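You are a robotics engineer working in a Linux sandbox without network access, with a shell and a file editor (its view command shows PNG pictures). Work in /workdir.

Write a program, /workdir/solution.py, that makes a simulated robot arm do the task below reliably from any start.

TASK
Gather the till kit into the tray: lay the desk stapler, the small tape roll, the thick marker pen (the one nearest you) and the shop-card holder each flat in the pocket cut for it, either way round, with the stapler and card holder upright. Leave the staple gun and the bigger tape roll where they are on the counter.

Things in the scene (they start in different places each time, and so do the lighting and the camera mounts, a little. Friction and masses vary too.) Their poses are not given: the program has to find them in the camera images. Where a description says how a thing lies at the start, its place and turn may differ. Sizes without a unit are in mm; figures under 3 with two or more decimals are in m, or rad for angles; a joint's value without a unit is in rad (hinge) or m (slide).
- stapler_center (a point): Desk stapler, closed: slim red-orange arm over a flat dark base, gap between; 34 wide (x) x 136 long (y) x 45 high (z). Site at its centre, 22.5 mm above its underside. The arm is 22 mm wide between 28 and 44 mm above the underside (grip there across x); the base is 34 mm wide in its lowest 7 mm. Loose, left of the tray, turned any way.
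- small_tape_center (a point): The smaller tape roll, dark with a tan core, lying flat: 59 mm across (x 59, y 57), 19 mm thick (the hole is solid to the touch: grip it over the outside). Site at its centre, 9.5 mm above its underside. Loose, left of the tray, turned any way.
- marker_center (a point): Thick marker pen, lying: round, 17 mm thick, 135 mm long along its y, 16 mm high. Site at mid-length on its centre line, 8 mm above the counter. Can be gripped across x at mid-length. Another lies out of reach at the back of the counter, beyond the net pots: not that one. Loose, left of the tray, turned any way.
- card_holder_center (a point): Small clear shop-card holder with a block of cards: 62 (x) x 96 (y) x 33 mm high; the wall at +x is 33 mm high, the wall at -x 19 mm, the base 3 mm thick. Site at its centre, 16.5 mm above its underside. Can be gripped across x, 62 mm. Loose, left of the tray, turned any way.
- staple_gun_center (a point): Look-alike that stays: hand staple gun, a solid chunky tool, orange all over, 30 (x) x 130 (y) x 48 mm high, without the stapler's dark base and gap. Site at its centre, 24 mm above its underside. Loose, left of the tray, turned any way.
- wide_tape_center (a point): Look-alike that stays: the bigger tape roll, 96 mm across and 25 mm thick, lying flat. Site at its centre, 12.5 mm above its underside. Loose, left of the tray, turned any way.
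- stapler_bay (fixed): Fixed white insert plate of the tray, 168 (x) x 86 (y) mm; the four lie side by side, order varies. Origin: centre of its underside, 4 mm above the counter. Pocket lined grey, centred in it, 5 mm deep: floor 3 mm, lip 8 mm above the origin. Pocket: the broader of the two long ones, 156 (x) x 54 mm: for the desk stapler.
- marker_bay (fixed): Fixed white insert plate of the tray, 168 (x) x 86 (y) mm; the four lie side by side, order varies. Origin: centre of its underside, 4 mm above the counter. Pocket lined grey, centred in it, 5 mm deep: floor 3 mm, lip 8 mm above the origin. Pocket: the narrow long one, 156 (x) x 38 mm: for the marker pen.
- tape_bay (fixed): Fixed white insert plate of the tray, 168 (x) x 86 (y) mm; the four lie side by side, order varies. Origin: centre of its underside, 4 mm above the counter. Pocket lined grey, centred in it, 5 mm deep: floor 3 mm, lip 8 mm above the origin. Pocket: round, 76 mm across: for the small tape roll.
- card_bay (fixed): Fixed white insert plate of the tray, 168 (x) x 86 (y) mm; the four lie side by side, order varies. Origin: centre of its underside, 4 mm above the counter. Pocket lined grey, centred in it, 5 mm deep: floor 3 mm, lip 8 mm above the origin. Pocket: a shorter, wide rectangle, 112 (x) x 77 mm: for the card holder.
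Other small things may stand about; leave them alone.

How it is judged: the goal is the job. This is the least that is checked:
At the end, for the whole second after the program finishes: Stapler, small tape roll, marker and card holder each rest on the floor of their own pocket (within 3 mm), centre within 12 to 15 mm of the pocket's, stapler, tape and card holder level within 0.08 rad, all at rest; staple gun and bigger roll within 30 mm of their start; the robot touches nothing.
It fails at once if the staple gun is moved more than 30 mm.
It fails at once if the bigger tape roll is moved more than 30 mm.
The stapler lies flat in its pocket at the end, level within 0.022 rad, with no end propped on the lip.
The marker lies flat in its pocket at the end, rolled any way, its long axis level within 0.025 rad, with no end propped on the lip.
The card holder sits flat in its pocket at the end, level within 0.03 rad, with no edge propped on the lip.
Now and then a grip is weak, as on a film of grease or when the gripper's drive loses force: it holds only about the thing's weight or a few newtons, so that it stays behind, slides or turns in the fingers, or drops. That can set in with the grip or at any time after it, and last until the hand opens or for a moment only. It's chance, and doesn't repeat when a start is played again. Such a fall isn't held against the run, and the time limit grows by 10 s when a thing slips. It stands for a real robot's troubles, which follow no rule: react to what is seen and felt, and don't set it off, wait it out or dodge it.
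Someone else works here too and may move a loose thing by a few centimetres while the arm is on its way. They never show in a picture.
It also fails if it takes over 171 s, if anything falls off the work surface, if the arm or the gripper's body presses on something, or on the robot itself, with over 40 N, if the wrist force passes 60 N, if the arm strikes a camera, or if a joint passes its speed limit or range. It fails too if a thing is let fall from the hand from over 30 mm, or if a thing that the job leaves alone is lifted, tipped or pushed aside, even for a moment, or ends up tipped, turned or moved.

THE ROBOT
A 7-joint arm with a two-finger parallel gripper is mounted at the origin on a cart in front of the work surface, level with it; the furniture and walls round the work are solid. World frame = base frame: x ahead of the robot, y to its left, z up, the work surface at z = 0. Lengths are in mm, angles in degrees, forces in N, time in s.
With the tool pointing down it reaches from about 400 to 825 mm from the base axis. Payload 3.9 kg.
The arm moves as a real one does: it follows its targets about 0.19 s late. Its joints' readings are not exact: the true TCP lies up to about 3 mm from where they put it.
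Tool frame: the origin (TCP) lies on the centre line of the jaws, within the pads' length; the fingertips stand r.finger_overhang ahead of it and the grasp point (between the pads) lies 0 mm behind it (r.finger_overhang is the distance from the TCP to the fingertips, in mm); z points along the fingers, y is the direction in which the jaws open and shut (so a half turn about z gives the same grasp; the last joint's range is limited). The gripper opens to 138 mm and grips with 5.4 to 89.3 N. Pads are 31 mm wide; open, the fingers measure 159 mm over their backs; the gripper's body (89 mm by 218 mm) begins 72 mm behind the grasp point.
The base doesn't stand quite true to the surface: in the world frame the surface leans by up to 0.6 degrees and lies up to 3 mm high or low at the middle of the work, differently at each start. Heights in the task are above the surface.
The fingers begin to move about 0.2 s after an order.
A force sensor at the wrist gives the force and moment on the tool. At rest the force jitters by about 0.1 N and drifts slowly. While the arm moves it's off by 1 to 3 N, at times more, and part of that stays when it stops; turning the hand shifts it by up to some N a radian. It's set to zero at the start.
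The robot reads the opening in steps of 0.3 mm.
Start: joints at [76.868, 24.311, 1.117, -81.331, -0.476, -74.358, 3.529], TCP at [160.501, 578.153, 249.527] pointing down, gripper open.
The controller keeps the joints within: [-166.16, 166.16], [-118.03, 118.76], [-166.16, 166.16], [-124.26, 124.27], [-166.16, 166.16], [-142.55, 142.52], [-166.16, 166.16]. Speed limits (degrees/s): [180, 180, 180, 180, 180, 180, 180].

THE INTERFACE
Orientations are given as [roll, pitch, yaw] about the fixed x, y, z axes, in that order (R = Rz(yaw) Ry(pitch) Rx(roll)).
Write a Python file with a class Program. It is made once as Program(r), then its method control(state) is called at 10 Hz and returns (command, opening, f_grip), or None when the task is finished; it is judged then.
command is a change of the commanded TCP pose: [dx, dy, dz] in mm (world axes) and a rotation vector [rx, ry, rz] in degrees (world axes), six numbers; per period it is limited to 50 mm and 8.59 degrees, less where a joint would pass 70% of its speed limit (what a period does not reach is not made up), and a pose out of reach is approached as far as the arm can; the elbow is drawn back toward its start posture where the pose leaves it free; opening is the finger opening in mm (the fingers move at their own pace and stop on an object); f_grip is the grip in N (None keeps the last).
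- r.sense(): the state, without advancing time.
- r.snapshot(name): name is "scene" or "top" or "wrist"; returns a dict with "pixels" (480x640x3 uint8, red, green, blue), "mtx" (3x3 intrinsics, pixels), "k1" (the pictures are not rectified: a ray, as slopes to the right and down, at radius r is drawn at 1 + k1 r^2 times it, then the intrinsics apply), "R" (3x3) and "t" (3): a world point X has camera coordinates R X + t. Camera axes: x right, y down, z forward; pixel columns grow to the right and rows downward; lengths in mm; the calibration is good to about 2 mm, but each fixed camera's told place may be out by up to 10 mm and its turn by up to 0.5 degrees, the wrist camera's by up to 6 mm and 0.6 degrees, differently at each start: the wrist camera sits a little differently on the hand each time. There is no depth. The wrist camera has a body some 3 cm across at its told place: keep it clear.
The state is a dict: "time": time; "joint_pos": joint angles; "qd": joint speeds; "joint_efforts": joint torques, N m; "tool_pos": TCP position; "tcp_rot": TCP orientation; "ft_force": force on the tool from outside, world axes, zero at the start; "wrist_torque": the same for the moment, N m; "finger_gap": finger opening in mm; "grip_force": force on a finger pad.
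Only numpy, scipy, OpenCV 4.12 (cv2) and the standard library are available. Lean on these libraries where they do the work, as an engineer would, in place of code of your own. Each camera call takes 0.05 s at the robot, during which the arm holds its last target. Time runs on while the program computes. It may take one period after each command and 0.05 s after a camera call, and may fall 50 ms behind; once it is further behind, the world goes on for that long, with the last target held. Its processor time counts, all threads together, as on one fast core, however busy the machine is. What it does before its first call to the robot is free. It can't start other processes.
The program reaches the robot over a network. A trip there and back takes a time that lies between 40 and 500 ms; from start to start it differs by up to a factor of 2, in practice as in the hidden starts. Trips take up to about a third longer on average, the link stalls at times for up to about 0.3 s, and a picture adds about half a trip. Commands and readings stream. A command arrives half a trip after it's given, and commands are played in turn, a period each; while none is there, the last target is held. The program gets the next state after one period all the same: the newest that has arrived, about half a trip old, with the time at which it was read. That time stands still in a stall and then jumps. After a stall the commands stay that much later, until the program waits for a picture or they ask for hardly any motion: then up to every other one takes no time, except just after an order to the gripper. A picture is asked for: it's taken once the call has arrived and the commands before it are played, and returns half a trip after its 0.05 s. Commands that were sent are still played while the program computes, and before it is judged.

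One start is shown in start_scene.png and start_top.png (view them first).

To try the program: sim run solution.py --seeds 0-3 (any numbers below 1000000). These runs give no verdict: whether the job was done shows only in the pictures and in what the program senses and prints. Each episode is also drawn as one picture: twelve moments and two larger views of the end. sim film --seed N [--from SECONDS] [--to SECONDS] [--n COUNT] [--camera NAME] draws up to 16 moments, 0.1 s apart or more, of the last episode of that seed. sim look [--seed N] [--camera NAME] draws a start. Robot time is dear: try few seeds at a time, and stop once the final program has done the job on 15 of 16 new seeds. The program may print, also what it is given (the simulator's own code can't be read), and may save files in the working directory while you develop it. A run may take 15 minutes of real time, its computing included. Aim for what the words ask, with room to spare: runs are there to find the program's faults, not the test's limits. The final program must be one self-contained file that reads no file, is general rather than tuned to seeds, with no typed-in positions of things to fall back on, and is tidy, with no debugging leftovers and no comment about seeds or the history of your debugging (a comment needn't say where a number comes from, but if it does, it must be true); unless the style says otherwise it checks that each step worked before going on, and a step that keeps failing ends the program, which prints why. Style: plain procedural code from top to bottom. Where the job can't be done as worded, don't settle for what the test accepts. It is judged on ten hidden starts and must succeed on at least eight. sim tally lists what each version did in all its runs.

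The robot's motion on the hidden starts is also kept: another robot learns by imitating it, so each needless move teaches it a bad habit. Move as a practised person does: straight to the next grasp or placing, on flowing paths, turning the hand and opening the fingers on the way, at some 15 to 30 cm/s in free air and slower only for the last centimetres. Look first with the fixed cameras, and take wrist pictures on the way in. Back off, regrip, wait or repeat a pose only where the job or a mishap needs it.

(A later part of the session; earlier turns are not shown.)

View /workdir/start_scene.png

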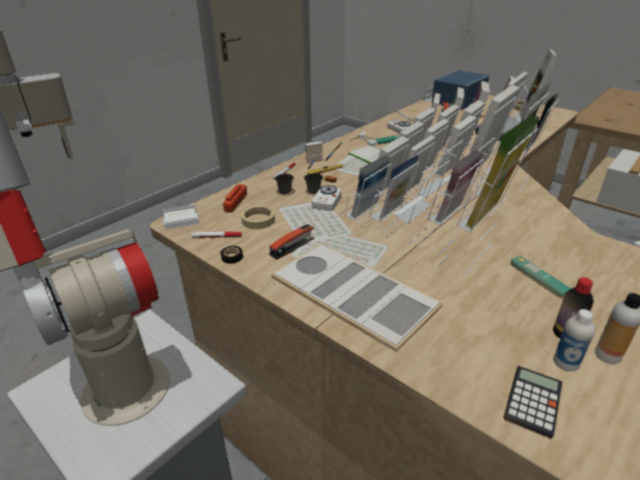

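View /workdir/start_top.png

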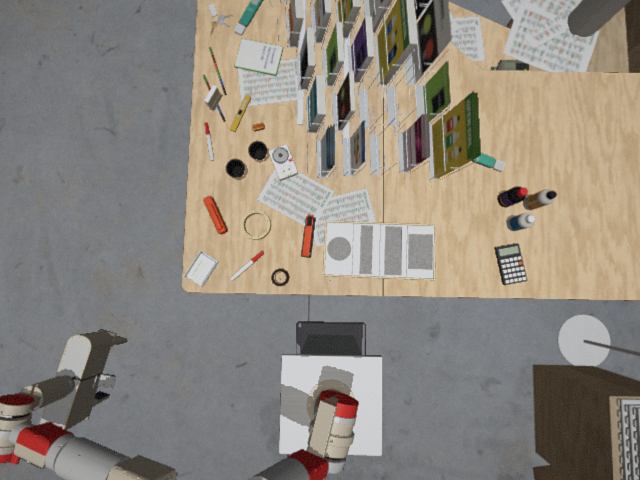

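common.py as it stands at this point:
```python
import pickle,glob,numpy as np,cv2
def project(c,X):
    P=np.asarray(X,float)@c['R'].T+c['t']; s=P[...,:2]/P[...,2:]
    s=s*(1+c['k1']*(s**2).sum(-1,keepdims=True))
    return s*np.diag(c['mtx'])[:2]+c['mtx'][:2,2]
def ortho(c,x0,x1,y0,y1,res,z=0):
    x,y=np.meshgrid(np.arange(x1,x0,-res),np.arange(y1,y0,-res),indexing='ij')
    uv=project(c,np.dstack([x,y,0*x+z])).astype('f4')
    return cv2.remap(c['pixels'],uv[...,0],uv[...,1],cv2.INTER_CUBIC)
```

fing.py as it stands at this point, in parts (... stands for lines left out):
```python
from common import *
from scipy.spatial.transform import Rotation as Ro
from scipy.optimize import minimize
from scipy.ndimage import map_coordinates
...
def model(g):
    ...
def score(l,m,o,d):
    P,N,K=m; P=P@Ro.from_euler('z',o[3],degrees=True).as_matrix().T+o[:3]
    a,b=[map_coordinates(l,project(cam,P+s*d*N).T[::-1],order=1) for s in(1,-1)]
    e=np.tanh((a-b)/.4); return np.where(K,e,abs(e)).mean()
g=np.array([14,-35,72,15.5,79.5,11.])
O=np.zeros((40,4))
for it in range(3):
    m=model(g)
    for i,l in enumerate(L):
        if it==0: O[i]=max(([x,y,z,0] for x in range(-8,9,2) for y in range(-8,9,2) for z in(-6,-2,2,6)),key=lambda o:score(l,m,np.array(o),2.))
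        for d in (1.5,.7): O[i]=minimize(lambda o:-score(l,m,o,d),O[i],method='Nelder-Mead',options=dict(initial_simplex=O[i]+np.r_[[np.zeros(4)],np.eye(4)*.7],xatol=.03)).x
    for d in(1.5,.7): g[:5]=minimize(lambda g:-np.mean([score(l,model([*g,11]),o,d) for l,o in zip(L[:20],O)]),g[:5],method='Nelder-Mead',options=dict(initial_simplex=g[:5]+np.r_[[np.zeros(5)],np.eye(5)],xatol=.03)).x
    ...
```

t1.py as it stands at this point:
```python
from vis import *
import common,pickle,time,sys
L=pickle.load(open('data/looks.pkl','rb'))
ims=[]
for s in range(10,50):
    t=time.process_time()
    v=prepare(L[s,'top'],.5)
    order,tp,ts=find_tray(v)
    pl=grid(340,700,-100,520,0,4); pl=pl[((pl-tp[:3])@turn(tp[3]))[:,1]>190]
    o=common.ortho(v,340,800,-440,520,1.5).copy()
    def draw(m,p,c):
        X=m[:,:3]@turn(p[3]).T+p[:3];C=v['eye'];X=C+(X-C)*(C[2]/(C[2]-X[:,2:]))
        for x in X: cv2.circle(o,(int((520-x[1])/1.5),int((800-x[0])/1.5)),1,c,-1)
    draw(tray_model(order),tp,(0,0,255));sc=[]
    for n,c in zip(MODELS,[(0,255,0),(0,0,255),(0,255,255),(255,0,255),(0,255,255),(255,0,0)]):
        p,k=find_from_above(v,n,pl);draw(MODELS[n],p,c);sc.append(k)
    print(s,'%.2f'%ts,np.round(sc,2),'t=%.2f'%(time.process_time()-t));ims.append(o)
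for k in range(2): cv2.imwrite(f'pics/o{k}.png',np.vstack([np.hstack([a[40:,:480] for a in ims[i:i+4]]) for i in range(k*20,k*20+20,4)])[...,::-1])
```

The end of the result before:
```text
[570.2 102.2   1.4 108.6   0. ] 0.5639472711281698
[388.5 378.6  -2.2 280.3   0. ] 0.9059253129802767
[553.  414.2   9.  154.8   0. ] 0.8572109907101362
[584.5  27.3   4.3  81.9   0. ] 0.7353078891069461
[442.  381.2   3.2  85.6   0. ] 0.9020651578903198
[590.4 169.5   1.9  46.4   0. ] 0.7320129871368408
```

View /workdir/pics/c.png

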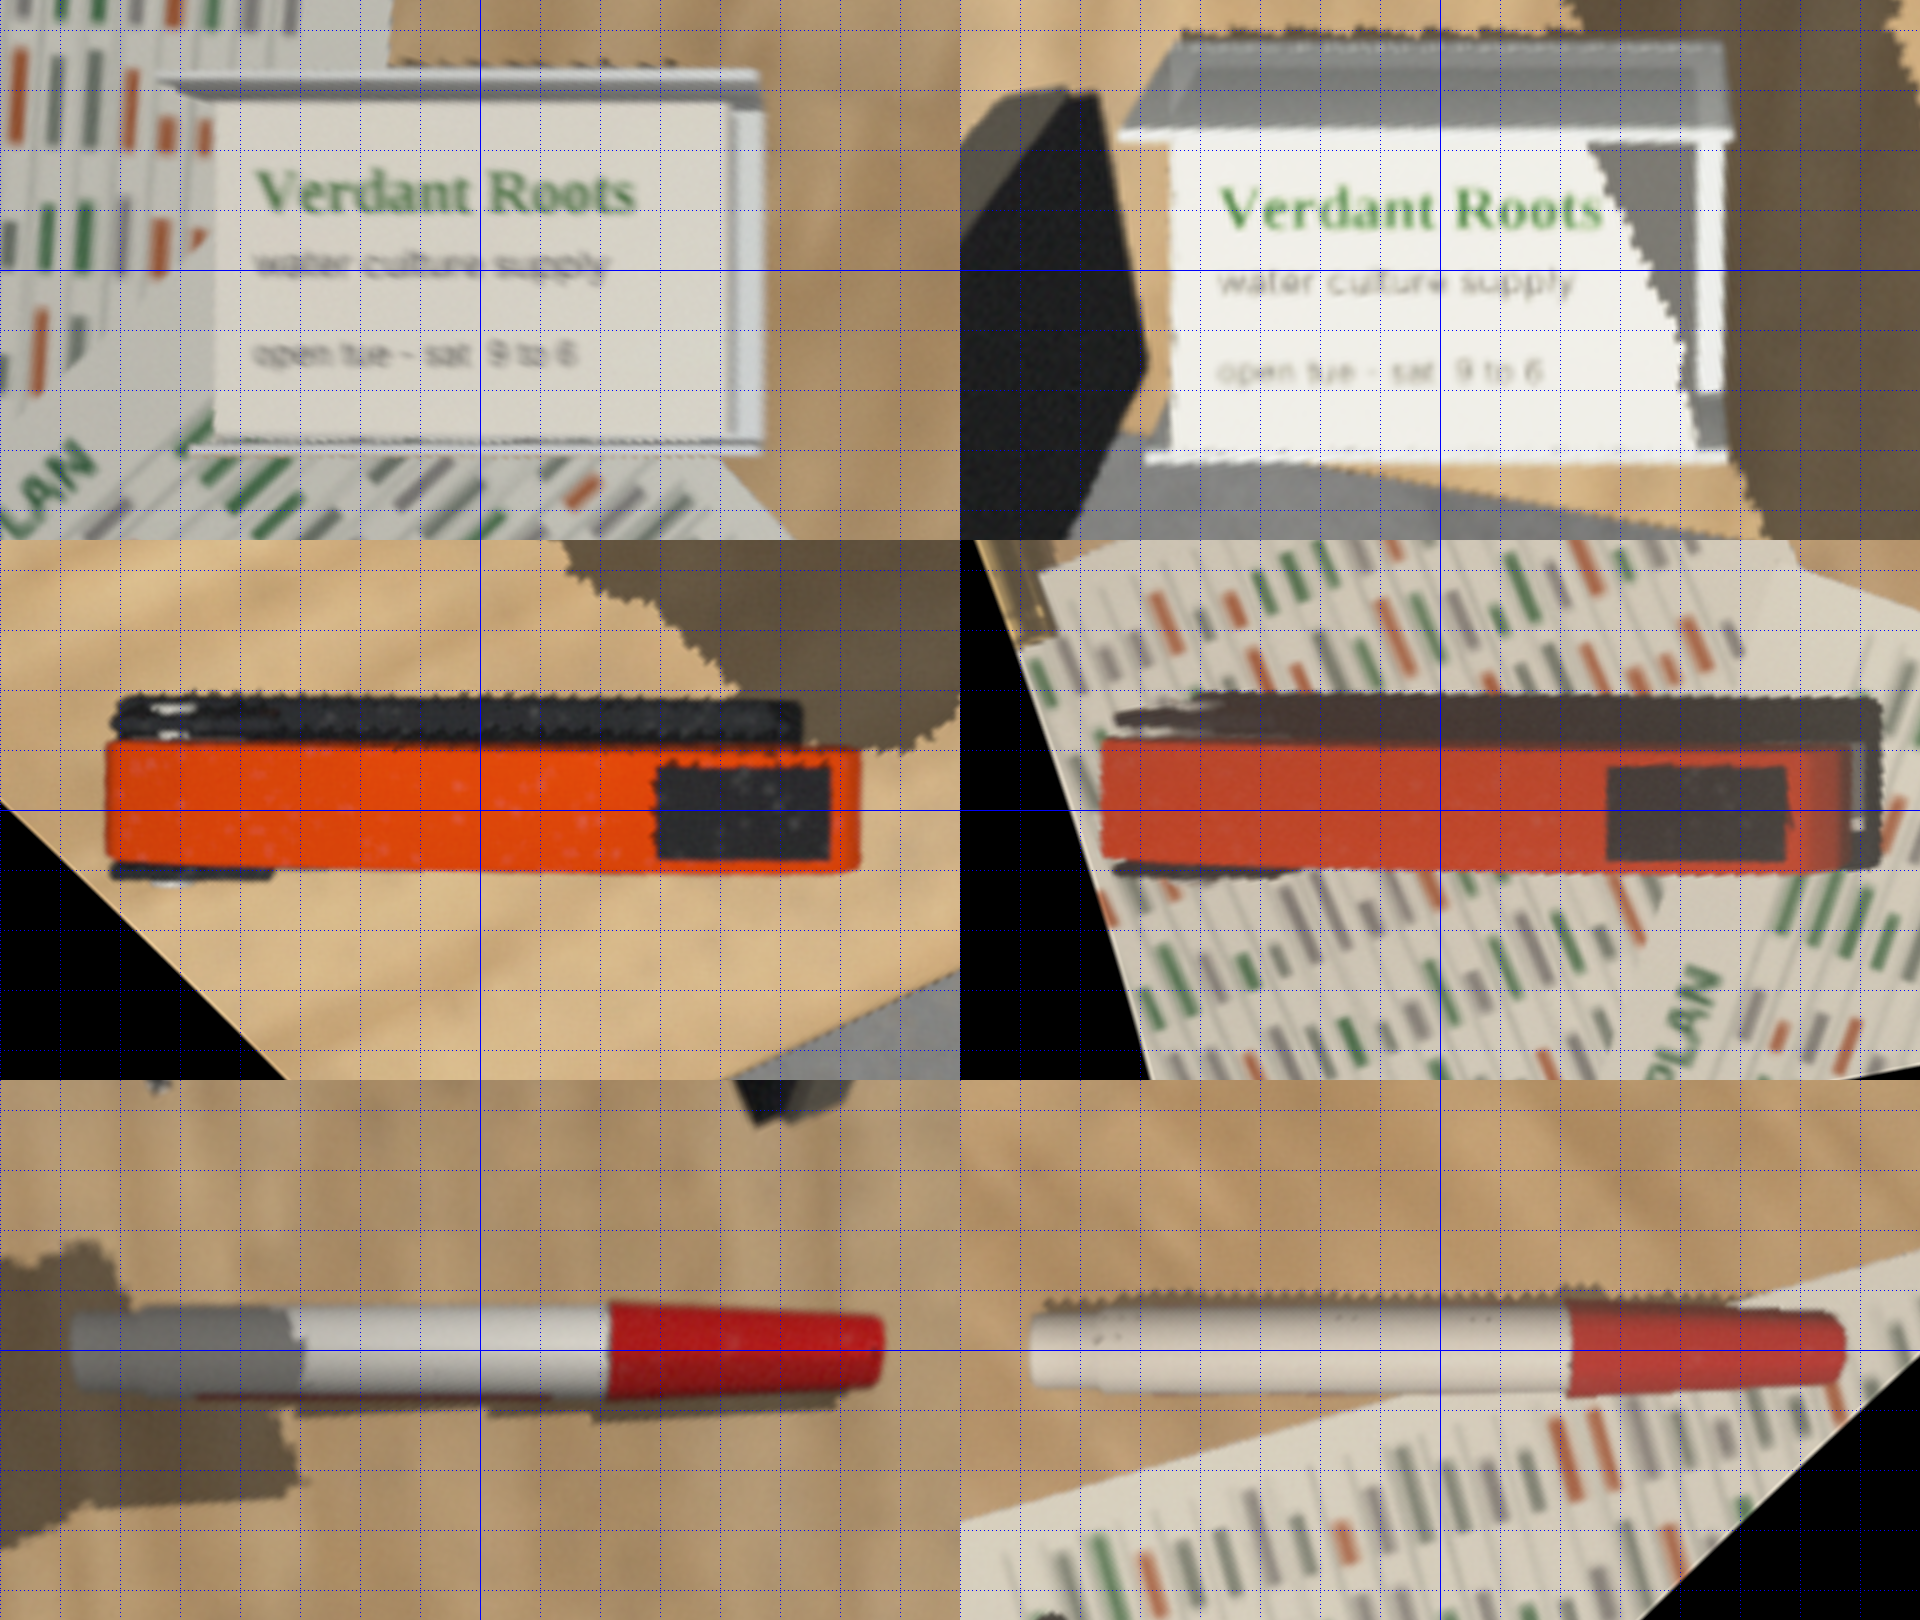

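```bash
cd /workdir; cat > solution.py <<'E'
"""Gather the till kit into the tray.

The top camera gives the layout.  The wrist camera, calibrated on the finger
pads, gives each thing's pose before the grasp, its seat in the hand before it
is set down, and its place in the pocket afterwards.  Units: mm, degrees, N, s.
A thing's pose is (x, y, z of its underside, yaw of its length, pitch); the
hand always points down, and its pose is (x, y, z of the TCP, yaw).
"""
import itertools
from collections import namedtuple
from types import SimpleNamespace

import cv2
import numpy as np
from scipy.optimize import minimize
from scipy.spatial.transform import Rotation

START = (160.501, 578.153, 249.527, 74.5)   # the hand's target when the program begins
PERIOD = 0.1
OVERHANG = 11       # fingertips ahead of the TCP
HOVER = 88          # TCP height for travel with an empty hand and for wrist pictures
CARRY = 65          # height of a carried thing's underside
FLOOR, LIP = 7, 12  # pocket floor and lip above the counter
BAY = 86            # distance between pockets
FAST, NEAR, SLOW, TURN_RATE = 280, 160, 40, 80
GRIP = 25
TRIES = 4

# span: width between the pads; tips: fingertip height above the underside;
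# pocket: half length and half width; sigma: error of a height got from its size in a picture.
Item = namedtuple("Item", "length width height span tips pocket sigma")
KIT = {
    "stapler": Item(136, 34, 45, 22, 20, (78, 27), 4.0),
    "marker": Item(135, 15, 16, 16, 3.5, (78, 19), 1.2),
    "tape": Item(58, 58, 19, 58, 8, (38, 38), 2.0),
    "card holder": Item(96, 62, 33, 62, 8.5, (56, 38.5), 3.0),
}


class Failure(Exception):
    """A step that cannot be completed."""


# ---------------------------------------------------------------- shape models
# A model is a table of point pairs in a thing's own frame (x along its length,
# z up from its underside).  A row holds: the point; the outward normal, for a
# pair that straddles an edge; a fixed offset, for a pair that compares two
# patches; the height of the edge's foot, which is the outline when that side
# faces the camera; the step in log RGB expected from outside to inside; and
# whether the pair should show no step at all.
RED = (2.5, -2.5, 0)
NOT_RED = (-2.5, 2.5, 0)
DARK = (-0.6, -0.6, -0.6)
GREY = (-1.3, -1.3, -1.3)
WHITE = (-3, 0, 5)
GREEN = (-6, 10, -6)
INK = (-3, -3, -3)
YELLOW = (0, 8, -6)


def pairs(a, b, colour, normal=(0, 0, 0), offset=(0, 0, 0), foot=None, plain=False, pitch=8):
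    count = max(2, round(np.linalg.norm(np.subtract(b, a)) / pitch))
    return np.array([[*p, *normal, *offset, p[2] if foot is None else foot, *colour, plain]
                     for p in np.linspace(a, b, 2 * count + 1)[1::2]])


def sides(x0, x1, half, z, colour, **options):
    return np.vstack([pairs((x0, s * half, z), (x1, s * half, z), colour, (0, s, 0), **options) for s in (-1, 1)])


def end(x, outward, half, z, colour, **options):
    return pairs((x, -half, z), (x, half, z), colour, (outward, 0, 0), **options)


def box(x0, x1, half, z, colour, **options):
    return np.vstack([sides(x0, x1, half, z, colour, **options),
                      end(x0, -1, half, z, colour, **options), end(x1, 1, half, z, colour, **options)])


def ring(radius, z, colour, foot=None, outward=1):
    angles = np.linspace(0, 2 * np.pi, 32, endpoint=False)
    return np.array([[radius * c, radius * s, z, outward * c, outward * s, 0, 0, 0, 0,
                      z if foot is None else foot, *colour, False] for c, s in zip(np.cos(angles), np.sin(angles))])


MODELS = {
    "stapler": np.vstack([
        sides(-60, 25, 11, 40, RED, foot=30), end(-64, -1, 9, 32, RED, pitch=3),
        end(65, 1, 9, 36, RED, foot=30, pitch=3), box(29, 58.5, 8, 45, NOT_RED, pitch=6),
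        box(-68, 68, 17, 7, DARK, foot=0, pitch=12)]),
    "marker": np.vstack([
        sides(23, 45, 7.7, 8, RED, pitch=4), sides(45, 65, 6.5, 8, RED, pitch=4), end(67.5, 1, 4, 8, RED, pitch=1.3),
        end(21.5, -1, 5, 15, RED, pitch=2), sides(-58, 18, 7.5, 8, WHITE, pitch=6),
        end(-67.5, -1, 4, 8, WHITE, pitch=1.3)]),
    "tape": np.vstack([ring(28.5, 19, DARK, foot=0), ring(19.5, 19, DARK, outward=-1)]),
    "card holder": np.vstack([
        pairs((-48, 31, 33), (48, 31, 33), WHITE, (0, 1, 0), foot=0, pitch=6),
        pairs((-48, -31, 19), (48, -31, 19), WHITE, (0, -1, 0), foot=0, pitch=6),
        end(48, 1, 30, 19, WHITE, foot=0, pitch=5), end(-44.5, -1, 28, 18, WHITE, foot=0, pitch=5),
        pairs((-36, 12, 18), (26, 12, 18), GREEN, offset=(0, 8, 0), pitch=5),
        pairs((-37, 0.5, 18), (21, 0.5, 18), INK, offset=(0, -7, 0)),
        pairs((-37, -14, 18), (16, -14, 18), INK, offset=(0, -7, 0)),
        pairs((-40, -7, 18), (32, -7, 18), INK, offset=(5, 0, 0), plain=True),
        pairs((-40, -22, 18), (32, -22, 18), INK, offset=(5, 0, 0), plain=True),
        pairs((33, -24, 18), (33, 18, 18), INK, offset=(0, 5, 0), plain=True)]),
    "staple gun": box(-65, 65, 15, 36, RED, foot=5),
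    "big tape": np.vstack([ring(48, 25, YELLOW), ring(39, 25, YELLOW, outward=-1)]),
}
POCKETS = {name: ring(38, LIP, GREY) if name == "tape" else box(-item.pocket[0], item.pocket[0], item.pocket[1], LIP, GREY)
           for name, item in KIT.items()}
# The dark faces of the fully open pads, from the TCP with z up.
PADS = np.vstack([pairs(a, b, (-0.8, -0.8, -0.8), normal, pitch=2.5) for s in (-1, 1) for a, b, normal in [
    ((-12, 69 * s, -9), (12, 69 * s, -9), (0, -0.7 * s, -0.7)),
    ((-13.75, 69 * s, -6), (-13.75, 69 * s, 29), (-1, 0, 0)),
    ((13.75, 72.2 * s, -6), (13.75, 72.2 * s, 34), (1, 0, 0)),
    ((-10, 72.2 * s, 37.7), (12, 72.2 * s, 37.7), (0, 0.7 * s, 0.7))]])
FLIP = np.diag([1.0, -1.0, -1.0])   # between that frame and the tool frame


def tray_model(order):
    model = [POCKETS[name].copy() for name in order]
    for slot, pocket in enumerate(model):
        pocket[:, 1] += BAY * (slot - 1.5)
    return np.vstack(model)


# -------------------------------------------------------------------- geometry
def turn(yaw, pitch=0):
    return Rotation.from_euler("ZY", [yaw, pitch], degrees=True).as_matrix()


def wrap(angle, period=360):
    return (angle + period / 2) % period - period / 2


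def to_world(pose, points):
    return np.asarray(points) @ turn(*pose[3:]).T + pose[:3]


def to_local(pose, points):
    return (np.asarray(points) - pose[:3]) @ turn(*pose[3:])


def grid(xs, ys, zs):
    return np.stack(np.meshgrid(xs, ys, zs), -1).reshape(-1, 3).astype(float)


def around(pose, radius, step):
    offsets = np.arange(-radius, radius + 1, step)
    return pose[:3] + grid(offsets, offsets, [0])


def pocket_pose(world, name):
    centre = to_world(world.tray, [0, BAY * (world.order.index(name) - 1.5), FLOOR])
    return np.array([*centre, world.tray[3], 0])


def over_tray(world, points, margin=0):
    return (np.abs(to_local(world.tray, points)[..., :2]) < np.array([90, 178]) + margin).all(-1)


def counter_height(world, place):
    """Height of the counter at a place: a plane through the heights seen so far, drawn toward z = 0."""
    def row(p):
        return np.array([1, p[0] - world.tray[0], p[1]])

    rows = [*np.diag([1 / 2.5, 1 / 0.006, 1 / 0.006])] + [row(p) / sigma for p, sigma in world.heights]
    values = [0, 0, 0] + [p[2] / sigma for p, sigma in world.heights]
    return row(place) @ np.linalg.lstsq(rows, values)[0]


# --------------------------------------------------------------- model fitting
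def make_view(shot, blur, hidden=None):
    view = dict(shot, eye=-shot["R"].T @ shot["t"])
    view["log"] = cv2.GaussianBlur(np.log(shot["pixels"].astype(np.float32) + 12), (0, 0), blur)
    if hidden is not None:
        view["log"][hidden > 0] = np.nan
    return view


def to_pixels(view, x, y, z):
    (fx, _, cx), (_, fy, cy), _ = view["mtx"].tolist()
    x, y = x / z, y / z
    bend = 1 + float(view["k1"]) * np.minimum(x * x + y * y, 2)
    return x * bend * fx + cx, y * bend * fy + cy


def colours(view, places, offsets):
    """Log colour at every place plus every offset; NaN where out of sight."""
    origins = (places @ view["R"].T + view["t"]).T.astype(np.float32)
    offsets = (offsets @ view["R"].T).T.astype(np.float32)
    u, v = to_pixels(view, *(origins[:, :, None] + offsets[:, None, :]))
    return cv2.remap(view["log"], u, v, cv2.INTER_LINEAR, borderValue=(np.nan,) * 3)


def responses(view, model, places, rotation, reach):
    """How well each pair of the model shows at each place, from -1 to 1; NaN where out of sight."""
    points, normals = model[:, :3].copy(), model[:, 3:6]
    eye = (view["eye"] - places.mean(0)) @ rotation
    facing = ((eye - points) * normals).sum(1) > 0
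    points[facing, 2] = model[facing, 9]
    seen = colours(view, places, np.vstack([points - reach * normals, points + reach * normals + model[:, 6:9]]) @ rotation.T)
    step = seen[:, :len(model)] - seen[:, len(model):]
    weights = model[:, 10:13].astype(np.float32)
    shown = np.tanh(sum(step[..., k] * weights[:, k] for k in range(3)))
    plain = model[:, 13] > 0
    shown[:, plain] = 1 - 3 * np.minimum(np.abs(shown[:, plain]), 2 / 3)
    return shown


def search(view, model, places, angles, reach):
    """The best pose among all places and all (yaw, pitch) angles."""
    scores = np.array([np.nansum(responses(view, model, places, turn(*a), reach), 1) for a in angles])
    i, j = np.unravel_index(scores.argmax(), scores.shape)
    return np.array([*places[j], *angles[i]], float)


def refine(view, model, pose, free, reaches):
    """Polish the free parts of a pose.  Returns it and the mean response of the pairs in sight."""
    pose = np.array(pose, float)

    def shown(values, reach):
        pose[free] = values
        return responses(view, model, pose[None, :3], turn(*pose[3:]), reach)

    for reach in reaches:
        simplex = pose[free] + reach * np.vstack([np.zeros(len(free)), np.eye(len(free))])
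        best = minimize(lambda values: -np.nansum(shown(values, reach)), pose[free], method="Nelder-Mead",
                        options=dict(initial_simplex=simplex, xatol=0.1, fatol=0.05, maxfev=120))
        last = shown(best.x, reach)
    return pose, np.nansum(last) / max(np.isfinite(last).sum(), len(model) / 2)


def yaws(name, middle, spread, step):
    return [(middle, 0)] if "tape" in name else [(middle + d, 0) for d in np.arange(-spread, spread + 1, step)]


def planar(name):
    return [0, 1] if "tape" in name else [0, 1, 3]


# ------------------------------------------------------------------ top camera
def likely_places(view, name, places):
    """The places whose colour suits the middle of the thing."""
    height = 40 if "staple" in name else 12
    red, green, blue = colours(view, places, np.array([[0, 0, height]]))[:, 0].T
    pale = red - blue < np.nanpercentile(red - blue, 70) - 0.12
    if "staple" in name:
        return places[red - green > 0.5]
    if name == "tray":
        return places[pale & (blue > np.nanmedian(blue) - 0.5)]
    return places if "tape" in name else places[pale & (blue > np.nanmedian(blue) - 0.1)]


def find_tray(view):
    """Find the round pocket, then the turn and order that explain the other three."""
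    places = likely_places(view, "tray", grid(np.arange(380, 680, 5), np.arange(-600, 200, 5), [0]))
    disc = search(view, POCKETS["tape"], places, [(0, 0)], 5)
    best = (-np.inf,)
    for yaw in range(-40, 41, 2):
        slots = disc[:3] + np.outer(np.arange(-3, 4) * BAY, turn(yaw)[:, 1])
        shown = {name: np.nansum(responses(view, POCKETS[name], slots, turn(yaw), 5), 1) for name in KIT}
        for order in itertools.permutations(KIT):
            first = 3 - order.index("tape")
            score = sum(shown[name][first + k] for k, name in enumerate(order))
            if score > best[0]:
                best = score, order, [*slots[first:first + 4].mean(0), yaw, 0]
    pose, score = refine(view, tray_model(best[1]), best[2], [0, 1, 3], [4, 3])
    if score < 0.35:
        raise Failure("the tray is not in sight")
    return best[1], pose


def find_from_above(view, name, places):
    places = likely_places(view, name, places)
    if len(places) == 0:
        raise Failure(f"the {name} is not in sight")
    pose = search(view, MODELS[name], places, yaws(name, 0, 176, 8), 4)
    return refine(view, MODELS[name], pose, planar(name), [3])


def survey(arm):
    view = make_view(arm.r.snapshot("top"), 0.5)
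    order, tray = find_tray(view)
    world = SimpleNamespace(order=order, tray=tray, things={}, heights=[], aligned=False)
    places = grid(np.arange(340, 720, 4), np.arange(-150, 520, 4), [0])
    places = places[to_local(tray, places)[:, 1] > 2 * BAY + 20]
    for name in ("stapler", "staple gun", "tape", "big tape", "marker", "card holder"):
        pose, score = find_from_above(view, name, places)
        world.things[name] = pose
        places = places[np.linalg.norm(places - pose[:3], axis=1) > 40]
    return world


# ---------------------------------------------------------------- wrist camera
def calibrate_wrist(arm):
    """Find where the wrist camera really sits on the hand from the pads in its picture."""
    shot = arm.r.snapshot("wrist")
    state = arm.r.sense()
    hand = Rotation.from_euler("xyz", state["tcp_rot"], degrees=True).as_matrix() @ FLIP
    mount = dict(shot, R=shot["R"] @ hand, t=shot["R"] @ state["tool_pos"] + shot["t"])
    view = make_view(mount, 0.8)
    offsets = np.arange(-8, 9, 2)
    pose = search(view, PADS, grid(offsets, offsets, offsets), [(0, 0)], 2)
    pose, score = refine(view, PADS, pose, [0, 1, 2, 3], [1.5, 0.7])
    if score < 0.3:
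        raise Failure("the wrist camera does not show the finger pads")
    arm.camera_shift = mount["R"] @ pose[:3]
    arm.mount = dict(mount, t=mount["t"] + arm.camera_shift)


def hide(arm, hidden, corners):
    """Blank the outline of a convex body, given in the hand's frame."""
    outline = np.column_stack(to_pixels(arm.mount, *(corners @ arm.mount["R"].T + arm.mount["t"]).T))
    cv2.fillConvexPoly(hidden, cv2.convexHull(outline.round().astype(np.int32)), 1)


def wrist_picture(arm):
    """A wrist picture with its corrected calibration, and the mask of the gripper in it."""
    shot = arm.r.snapshot("wrist")
    shot = dict(shot, t=shot["t"] + arm.camera_shift)
    half = arm.r.sense()["finger_gap"] / 2
    hidden = np.zeros(shot["pixels"].shape[:2], np.uint8)
    hidden[394:] = 1
    for side in (-1, 1):
        tip = grid([-15, 16.5], [side * (half - 0.5), side * (half + 12)], [-OVERHANG])
        root = grid([-15, 16.5], [side * (half - 0.5), side * (half + 21)], [65])
        hide(arm, hidden, np.vstack([tip, root]))
        hide(arm, hidden, grid([-15, 16.5], [side * half, side * (half + 65)], [56, 72]))
    return shot, hidden


def fit_thing(shot, hidden, name, guess, radius, spread):
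    """The pose of a thing near a guess, and how well it shows."""
    pose = search(make_view(shot, 2.2, hidden), MODELS[name], around(guess, radius, 4), yaws(name, guess[3], spread, 6), 3.5)
    return refine(make_view(shot, 1, hidden), MODELS[name], pose, planar(name), [2.5, 1.5])


def note_height(world, shot, hidden, name, pose):
    """Learn the counter's height from the thing's size in the picture, and set the thing on it."""
    view = make_view(shot, 0.8, hidden)
    seen, score = refine(view, MODELS[name], pose, sorted(planar(name) + [2]), [1.5, 1])
    if abs(seen[2] - pose[2]) < 9:
        world.heights.append((seen[:3], KIT[name].sigma / score ** 2))
    level = counter_height(world, pose)
    eye = view["eye"] - [0, 0, KIT[name].height / 2]
    return np.array([*(eye + (pose[:3] - eye) * (level - eye[2]) / (pose[2] - eye[2])), *pose[3:]])


def update_tray(world, shot, hidden):
    model = tray_model(world.order)
    guess = np.array([*world.tray[:2], counter_height(world, world.tray), *world.tray[3:]])
    pose = search(make_view(shot, 2.2, hidden), model, around(guess, 21, 3), [(guess[3], 0)], 3.5)
    pose, score = refine(make_view(shot, 1, hidden), model, pose, [0, 1, 2, 3], [2.5, 1.2])
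    if score < 0.25:
        return False
    world.tray = pose
    world.heights.append((pose[:3], 1.5))
    return True


def seat_in_hand(arm, shot, hidden, name, expected):
    """The pose of the held thing in the hand's frame: it may have slid or pivoted between the pads."""
    shot = dict(arm.mount, pixels=shot["pixels"])
    tilts = [0] if name == "tape" else range(-40, 41, 5)
    places = expected[:3] + grid(np.arange(-15, 16, 3), [0], np.arange(-16, 5, 4))
    pose = search(make_view(shot, 2.5, hidden), MODELS[name], places, [(expected[3], t) for t in tilts], 3)
    return refine(make_view(shot, 1.2, hidden), MODELS[name], pose, [0, 1, 2] + [4] * (name != "tape"), [2, 1.2])


# ---------------------------------------------------------------------- motion
def send(arm, target):
    step = target - arm.target
    arm.target = target
    return [*step[:3], 0, 0, step[3]]


def move(arm, legs, stop=None):
    """Follow (goal, speed) legs as one path with rounded corners.  Returns False if stop() cut it short."""
    times, corners = [0], [arm.target]
    for goal, speed in legs:
        change = np.subtract(goal, corners[-1])
        times.append(times[-1] + max(np.linalg.norm(change[:3]) / speed, abs(change[3]) / TURN_RATE, 1e-3))
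        corners.append(np.array(goal, float))
    window = np.array([1, 3, 4, 3, 1]) / 12
    ticks = PERIOD * np.arange(2 - len(window), np.ceil(times[-1] / PERIOD) + len(window))
    path = np.column_stack([np.convolve(np.interp(ticks, times, axis), window, "valid") for axis in np.transpose(corners)])
    for target in path:
        if stop and stop():
            return False
        yield send(arm, target)
    return True


def wait_until(arm, done, seconds):
    for _ in range(round(seconds / PERIOD)):
        if done():
            return True
        yield send(arm, arm.target)
    return done()


def at_height(hand, z):
    return np.array([hand[0], hand[1], z, hand[3]])


def touch_guard(arm, limit):
    """A test that turns true once something pushes the hand up by more than the limit."""
    resting = arm.state["ft_force"][2]
    return lambda: arm.state["ft_force"][2] - resting > limit


# -------------------------------------------------------------------- grasping
def finger_room(world, name, hand):
    """The widest half opening at which the fingers pass the neighbours."""
    points = [to_world(pose, MODELS[other][:, :3]) for other, pose in world.things.items() if other != name]
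    if not over_tray(world, hand[:3]):
        points.append(to_world(world.tray, box(-90, 90, 178, LIP, GREY)[:, :3]))
    x, y, _ = np.abs(to_local(hand, np.vstack(points))).T
    return y[x < 24].min(initial=np.inf) - 14


def plan_grasp(arm, world, name):
    """The hand pose and opening for the thing: little turning, the last joint in range, the fingers clear."""
    pose, item = world.things[name], KIT[name]
    azimuth = np.degrees(np.arctan2(pose[1], pose[0]))
    options = np.arange(-90, 91, 5) + world.tray[3] if name == "tape" else wrap(pose[3] + np.array([0, 180]))

    def cost(yaw):
        room = finger_room(world, name, np.array([*pose[:3], yaw])) - item.width / 2
        return abs(yaw - arm.target[3]) + 1.2 * abs(yaw - world.tray[3]) + 20 * max(20 - room, 0)

    yaw = min((yaw for yaw in options if abs(yaw - azimuth) < 150), key=cost)
    tips = pose[2] + item.tips
    if over_tray(world, pose[:3], 20):
        tips = max(tips, world.tray[2] + LIP + 1)
    hand = np.array([*pose[:2], tips + OVERHANG, yaw])
    margin = np.clip(finger_room(world, name, hand) - item.width / 2 - 5, 5, 15)
    return hand, item.width + 2 * margin


def approach(arm, world, name, lost):
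    """Bring the hand over the thing and find it in the wrist picture."""
    for _ in range(TRIES):
        hand, arm.opening = plan_grasp(arm, world, name)
        if lost:
            arm.opening = 138
        rise = [(at_height(arm.target, HOVER), NEAR)] if arm.target[2] < HOVER - 1 else []
        yield from move(arm, rise + [(at_height(hand, HOVER), FAST)])
        shot, hidden = wrist_picture(arm)
        guess = world.things[name].copy()
        guess[2] = counter_height(world, guess) + FLOOR * over_tray(world, guess[:3])
        pose, score = fit_thing(shot, hidden, name, guess, 20, 6)
        if score < 0.55:
            pose, score = fit_thing(shot, hidden, name, guess, 80, 180)
        if score < 0.35:
            if lost:
                break
            lost = True
            continue
        if not over_tray(world, pose[:3], 20):
            pose = note_height(world, shot, hidden, name, pose)
        world.things[name] = pose
        shift = pose[:2] - guess[:2]
        if not world.aligned and np.linalg.norm(shift) < 20:
            for other in [world.tray] + [p for n, p in world.things.items() if n != name]:
                other[:2] += shift
        world.aligned = True
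        if np.linalg.norm(shift) < 25 and abs(wrap(pose[3] - guess[3], 180)) < 25:
            return
    raise Failure(f"the {name} is not in sight")


def grasp(arm, world, name):
    """Go down and close the fingers.  Returns the thing's pose in the hand's frame, or None after a miss."""
    pose, item = world.things[name], KIT[name]
    hand, arm.opening = plan_grasp(arm, world, name)
    above = min(pose[2] + item.height + OVERHANG + 18, arm.target[2])
    legs = [(at_height(hand, above), NEAR), (at_height(hand, hand[2] + 8), NEAR), (hand, SLOW)]
    if not (yield from move(arm, legs, touch_guard(arm, 12))):
        return None
    yield from wait_until(arm, lambda: arm.state["tool_pos"][2] < hand[2] + 3, 0.8)
    arm.opening = 0
    yield from wait_until(arm, lambda: arm.state["grip_force"] > GRIP / 2, 1.5)
    if abs(arm.state["finger_gap"] - item.span) > 6:
        return None
    return np.array([0, 0, pose[2] - hand[2], 180 * round(wrap(pose[3] - hand[3]) / 180), 0])


def hand_over_pocket(world, name, seat):
    """The hand pose that puts the held thing on the middle of its pocket's floor."""
    pocket = pocket_pose(world, name)
    return np.array([*to_world(pocket, -seat[:3] * [1, 0, 1]), pocket[3]])


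def carry_and_place(arm, world, name, seat):
    """Take the held thing to its pocket and let go.  Returns False if it is lost on the way."""
    item = KIT[name]

    def dropped():
        return arm.state["finger_gap"] < item.span - 6

    height = CARRY - seat[2]
    legs = [(at_height(arm.target, height), NEAR), (at_height(hand_over_pocket(world, name, seat), height), FAST)]
    if not (yield from move(arm, legs, dropped)):
        world.things[name][:2] = arm.state["tool_pos"][:2]
        return False
    shot, hidden = wrist_picture(arm)
    seen, score = seat_in_hand(arm, shot, hidden, name, seat)
    hide(arm, hidden, to_world(seat, grid([-item.length / 2, item.length / 2], [-item.width / 2, item.width / 2], [0, item.height])))
    if not update_tray(world, shot, hidden):
        raise Failure("the wrist camera does not show the tray")
    hand = hand_over_pocket(world, name, seat)
    hand[2] = max(hand[2], world.tray[2] + LIP + 1.5 + OVERHANG)
    legs = [(at_height(hand, height - 15), NEAR), (at_height(hand, hand[2] + 10), NEAR), (hand, SLOW)]
    yield from move(arm, legs, touch_guard(arm, 10))
    yield from wait_until(arm, lambda: arm.state["tool_pos"][2] < arm.target[2] + 2, 0.8)
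    arm.opening = item.span + 18
    yield from wait_until(arm, lambda: arm.state["finger_gap"] > item.span + 4, 1.5)
    world.things[name] = pocket_pose(world, name) + [0, 0, 0, seat[3], 0]
    return True


def lies_in_pocket(arm, world, name):
    """Rise clear and see whether the thing's whole footprint is inside its pocket."""
    item = KIT[name]
    yield from move(arm, [(at_height(arm.target, HOVER), NEAR)])
    shot, hidden = wrist_picture(arm)
    update_tray(world, shot, hidden)
    pose, score = fit_thing(shot, hidden, name, world.things[name], 20, 12)
    if score < 0.35:
        return False
    world.things[name] = pose
    pocket = pocket_pose(world, name)
    if name == "tape":
        return np.linalg.norm(pose[:2] - pocket[:2]) < item.pocket[0] - item.width / 2 + 1
    corners = to_world(pose, grid([-item.length / 2, item.length / 2], [-item.width / 2, item.width / 2], [0]))
    return (np.abs(to_local(pocket, corners)[:, :2]) < np.add(item.pocket, 1)).all()


# --------------------------------------------------------------------- the job
def gather_kit(arm):
    calibrate_wrist(arm)
    world = survey(arm)
    # The far pocket is filled first, so that nothing is carried over a thing already placed.
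    for name in world.order:
        lost = False
        for _ in range(TRIES):
            yield from approach(arm, world, name, lost)
            seat = yield from grasp(arm, world, name)
            if seat is None:
                trouble = "the fingers missed it"
            elif not (yield from carry_and_place(arm, world, name, seat)):
                trouble = "it slipped from the fingers"
            elif not (yield from lies_in_pocket(arm, world, name)):
                trouble = "it does not lie in its pocket"
            else:
                break
            print(f"{name}: {trouble}")
            lost = True
        else:
            raise Failure(f"gave up on the {name} after {TRIES} tries: {trouble}")
    print("The kit is in the tray.")


class Program:
    def __init__(self, r):
        self.arm = SimpleNamespace(r=r, state=None, target=np.array(START), opening=138, grip=GRIP)
        self.steps = gather_kit(self.arm)

    def control(self, state):
        self.arm.state = state
        try:
            return next(self.steps), self.arm.opening, self.arm.grip
        except StopIteration:
            return None
        except Failure as reason:
            print(f"Stopped: {reason}.")
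            return None
E
cat > t1.py <<'E'
from solution import *
import solution as S
import common,pickle,time,sys
L=pickle.load(open('data/looks.pkl','rb'))
ims=[]
f0=S.find_from_above;sc=[]
def f(*a):
    r=f0(*a);sc.append(r[1]);return r
S.find_from_above=f
for s in range(10,50):
    t=time.process_time();sc.clear()
    w=survey(SimpleNamespace(r=SimpleNamespace(snapshot=lambda n:L[s,'top'])))
    v=make_view(L[s,'top'],.5)
    o=common.ortho(v,340,800,-440,520,1.5).copy()
    def draw(m,p,c):
        X=to_world(p,m[:,:3]);C=v['eye'];X=C+(X-C)*(C[2]/(C[2]-X[:,2:]))
        for x in X: cv2.circle(o,(int((520-x[1])/1.5),int((800-x[0])/1.5)),1,c,-1)
    draw(tray_model(w.order),w.tray,(0,0,255))
    for n,c in zip(MODELS,[(0,255,0),(0,0,255),(0,255,255),(255,0,255),(0,255,255),(255,0,0)]): draw(MODELS[n],w.things[n],c)
    print(s,np.round(sc,2),'t=%.2f'%(time.process_time()-t));ims.append(o)
for k in range(2): cv2.imwrite(f'pics/o{k}.png',np.vstack([np.hstack([a[40:,:480] for a in ims[i:i+4]]) for i in range(k*20,k*20+20,4)])[...,::-1])
E
OMP_NUM_THREADS=1 python3 t1.py
```

View /workdir/pics/o0.png

View /workdir/pics/o1.png

```text
10 [0.63 0.72 0.77 0.38 0.82 0.56] t=1.46
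11 [0.7  0.76 0.88 0.48 0.89 0.7 ] t=1.26
12 [0.66 0.82 0.89 0.43 0.71 0.69] t=1.21
13 [0.67 0.62 0.77 0.37 0.83 0.72] t=1.39
14 [0.69 0.78 0.91 0.42 0.87 0.72] t=0.90
15 [0.61 0.71 0.74 0.44 0.78 0.58] t=1.21
16 [0.75 0.65 0.89 0.73 0.87 0.66] t=1.20
17 [0.65 0.67 0.78 0.63 0.85 0.76] t=1.38
18 [0.69 0.76 0.88 0.36 0.87 0.71] t=1.24
19 [0.61 0.6  0.79 0.35 0.45 0.73] t=1.41
20 [0.7  0.79 0.86 0.5  0.9  0.71] t=1.19
21 [0.65 0.65 0.7  0.46 0.51 0.68] t=1.33
22 [0.69 0.82 0.89 0.43 0.88 0.67] t=1.12
23 [0.7  0.69 0.86 0.6  0.9  0.68] t=1.24
24 [0.78 0.79 0.85 0.48 0.88 0.37] t=1.08
25 [0.55 0.68 0.66 0.52 0.82 0.64] t=1.47
26 [0.7  0.6  0.79 0.46 0.84 0.4 ] t=1.10
27 [0.71 0.75 0.9  0.47 0.86 0.75] t=1.58
28 [0.63 0.83 0.9  0.47 0.88 0.45] t=1.24
29 [0.63 0.68 0.9  0.32 0.87 0.72] t=1.54
30 [0.57 0.67 0.74 0.58 0.85 0.74] t=1.06
31 [0.7  0.77 0.88 0.49 0.88 0.73] t=1.11
32 [0.72 0.66 0.91 0.39 0.62 0.59] t=1.23
33 [0.72 0.84 0.88 0.67 0.86 0.59] t=1.09
34 [0.6  0.62 0.73 0.44 0.78 0.71] t=1.20
35 [0.62 0.46 0.68 0.45 0.82 0.44] t=1.21
36 [0.61 0.72 0.78 0.4  0.84 0.67] t=1.18
37 [0.68 0.75 0.9  0.44 0.82 0.67] t=1.08
38 [0.68 0.7  0.78 0.5  0.86 0.65] t=1.08
39 [0.69 0.82 0.89 0.7  0.87 0.67] t=1.14
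40 [0.65 0.75 0.78 0.43 0.85 0.71] t=1.29
41 [0.6  0.61 0.85 0.48 0.85 0.71] t=1.14
42 [0.66 0.73 0.72 0.49 0.81 0.36] t=1.22
43 [0.74 0.68 0.91 0.46 0.88 0.45] t=1.19
44 [0.72 0.82 0.91 0.48 0.9  0.68] t=1.19
45 [0.71 0.76 0.86 0.51 0.9  0.52] t=1.33
46 [0.77 0.75 0.87 0.52 0.89 0.41] t=1.15
47 [0.69 0.65 0.9  0.42 0.69 0.74] t=1.13
48 [0.68 0.81 0.86 0.51 0.88 0.77] t=1.01
49 [0.69 0.68 0.8  0.45 0.86 0.56] t=0.89
```

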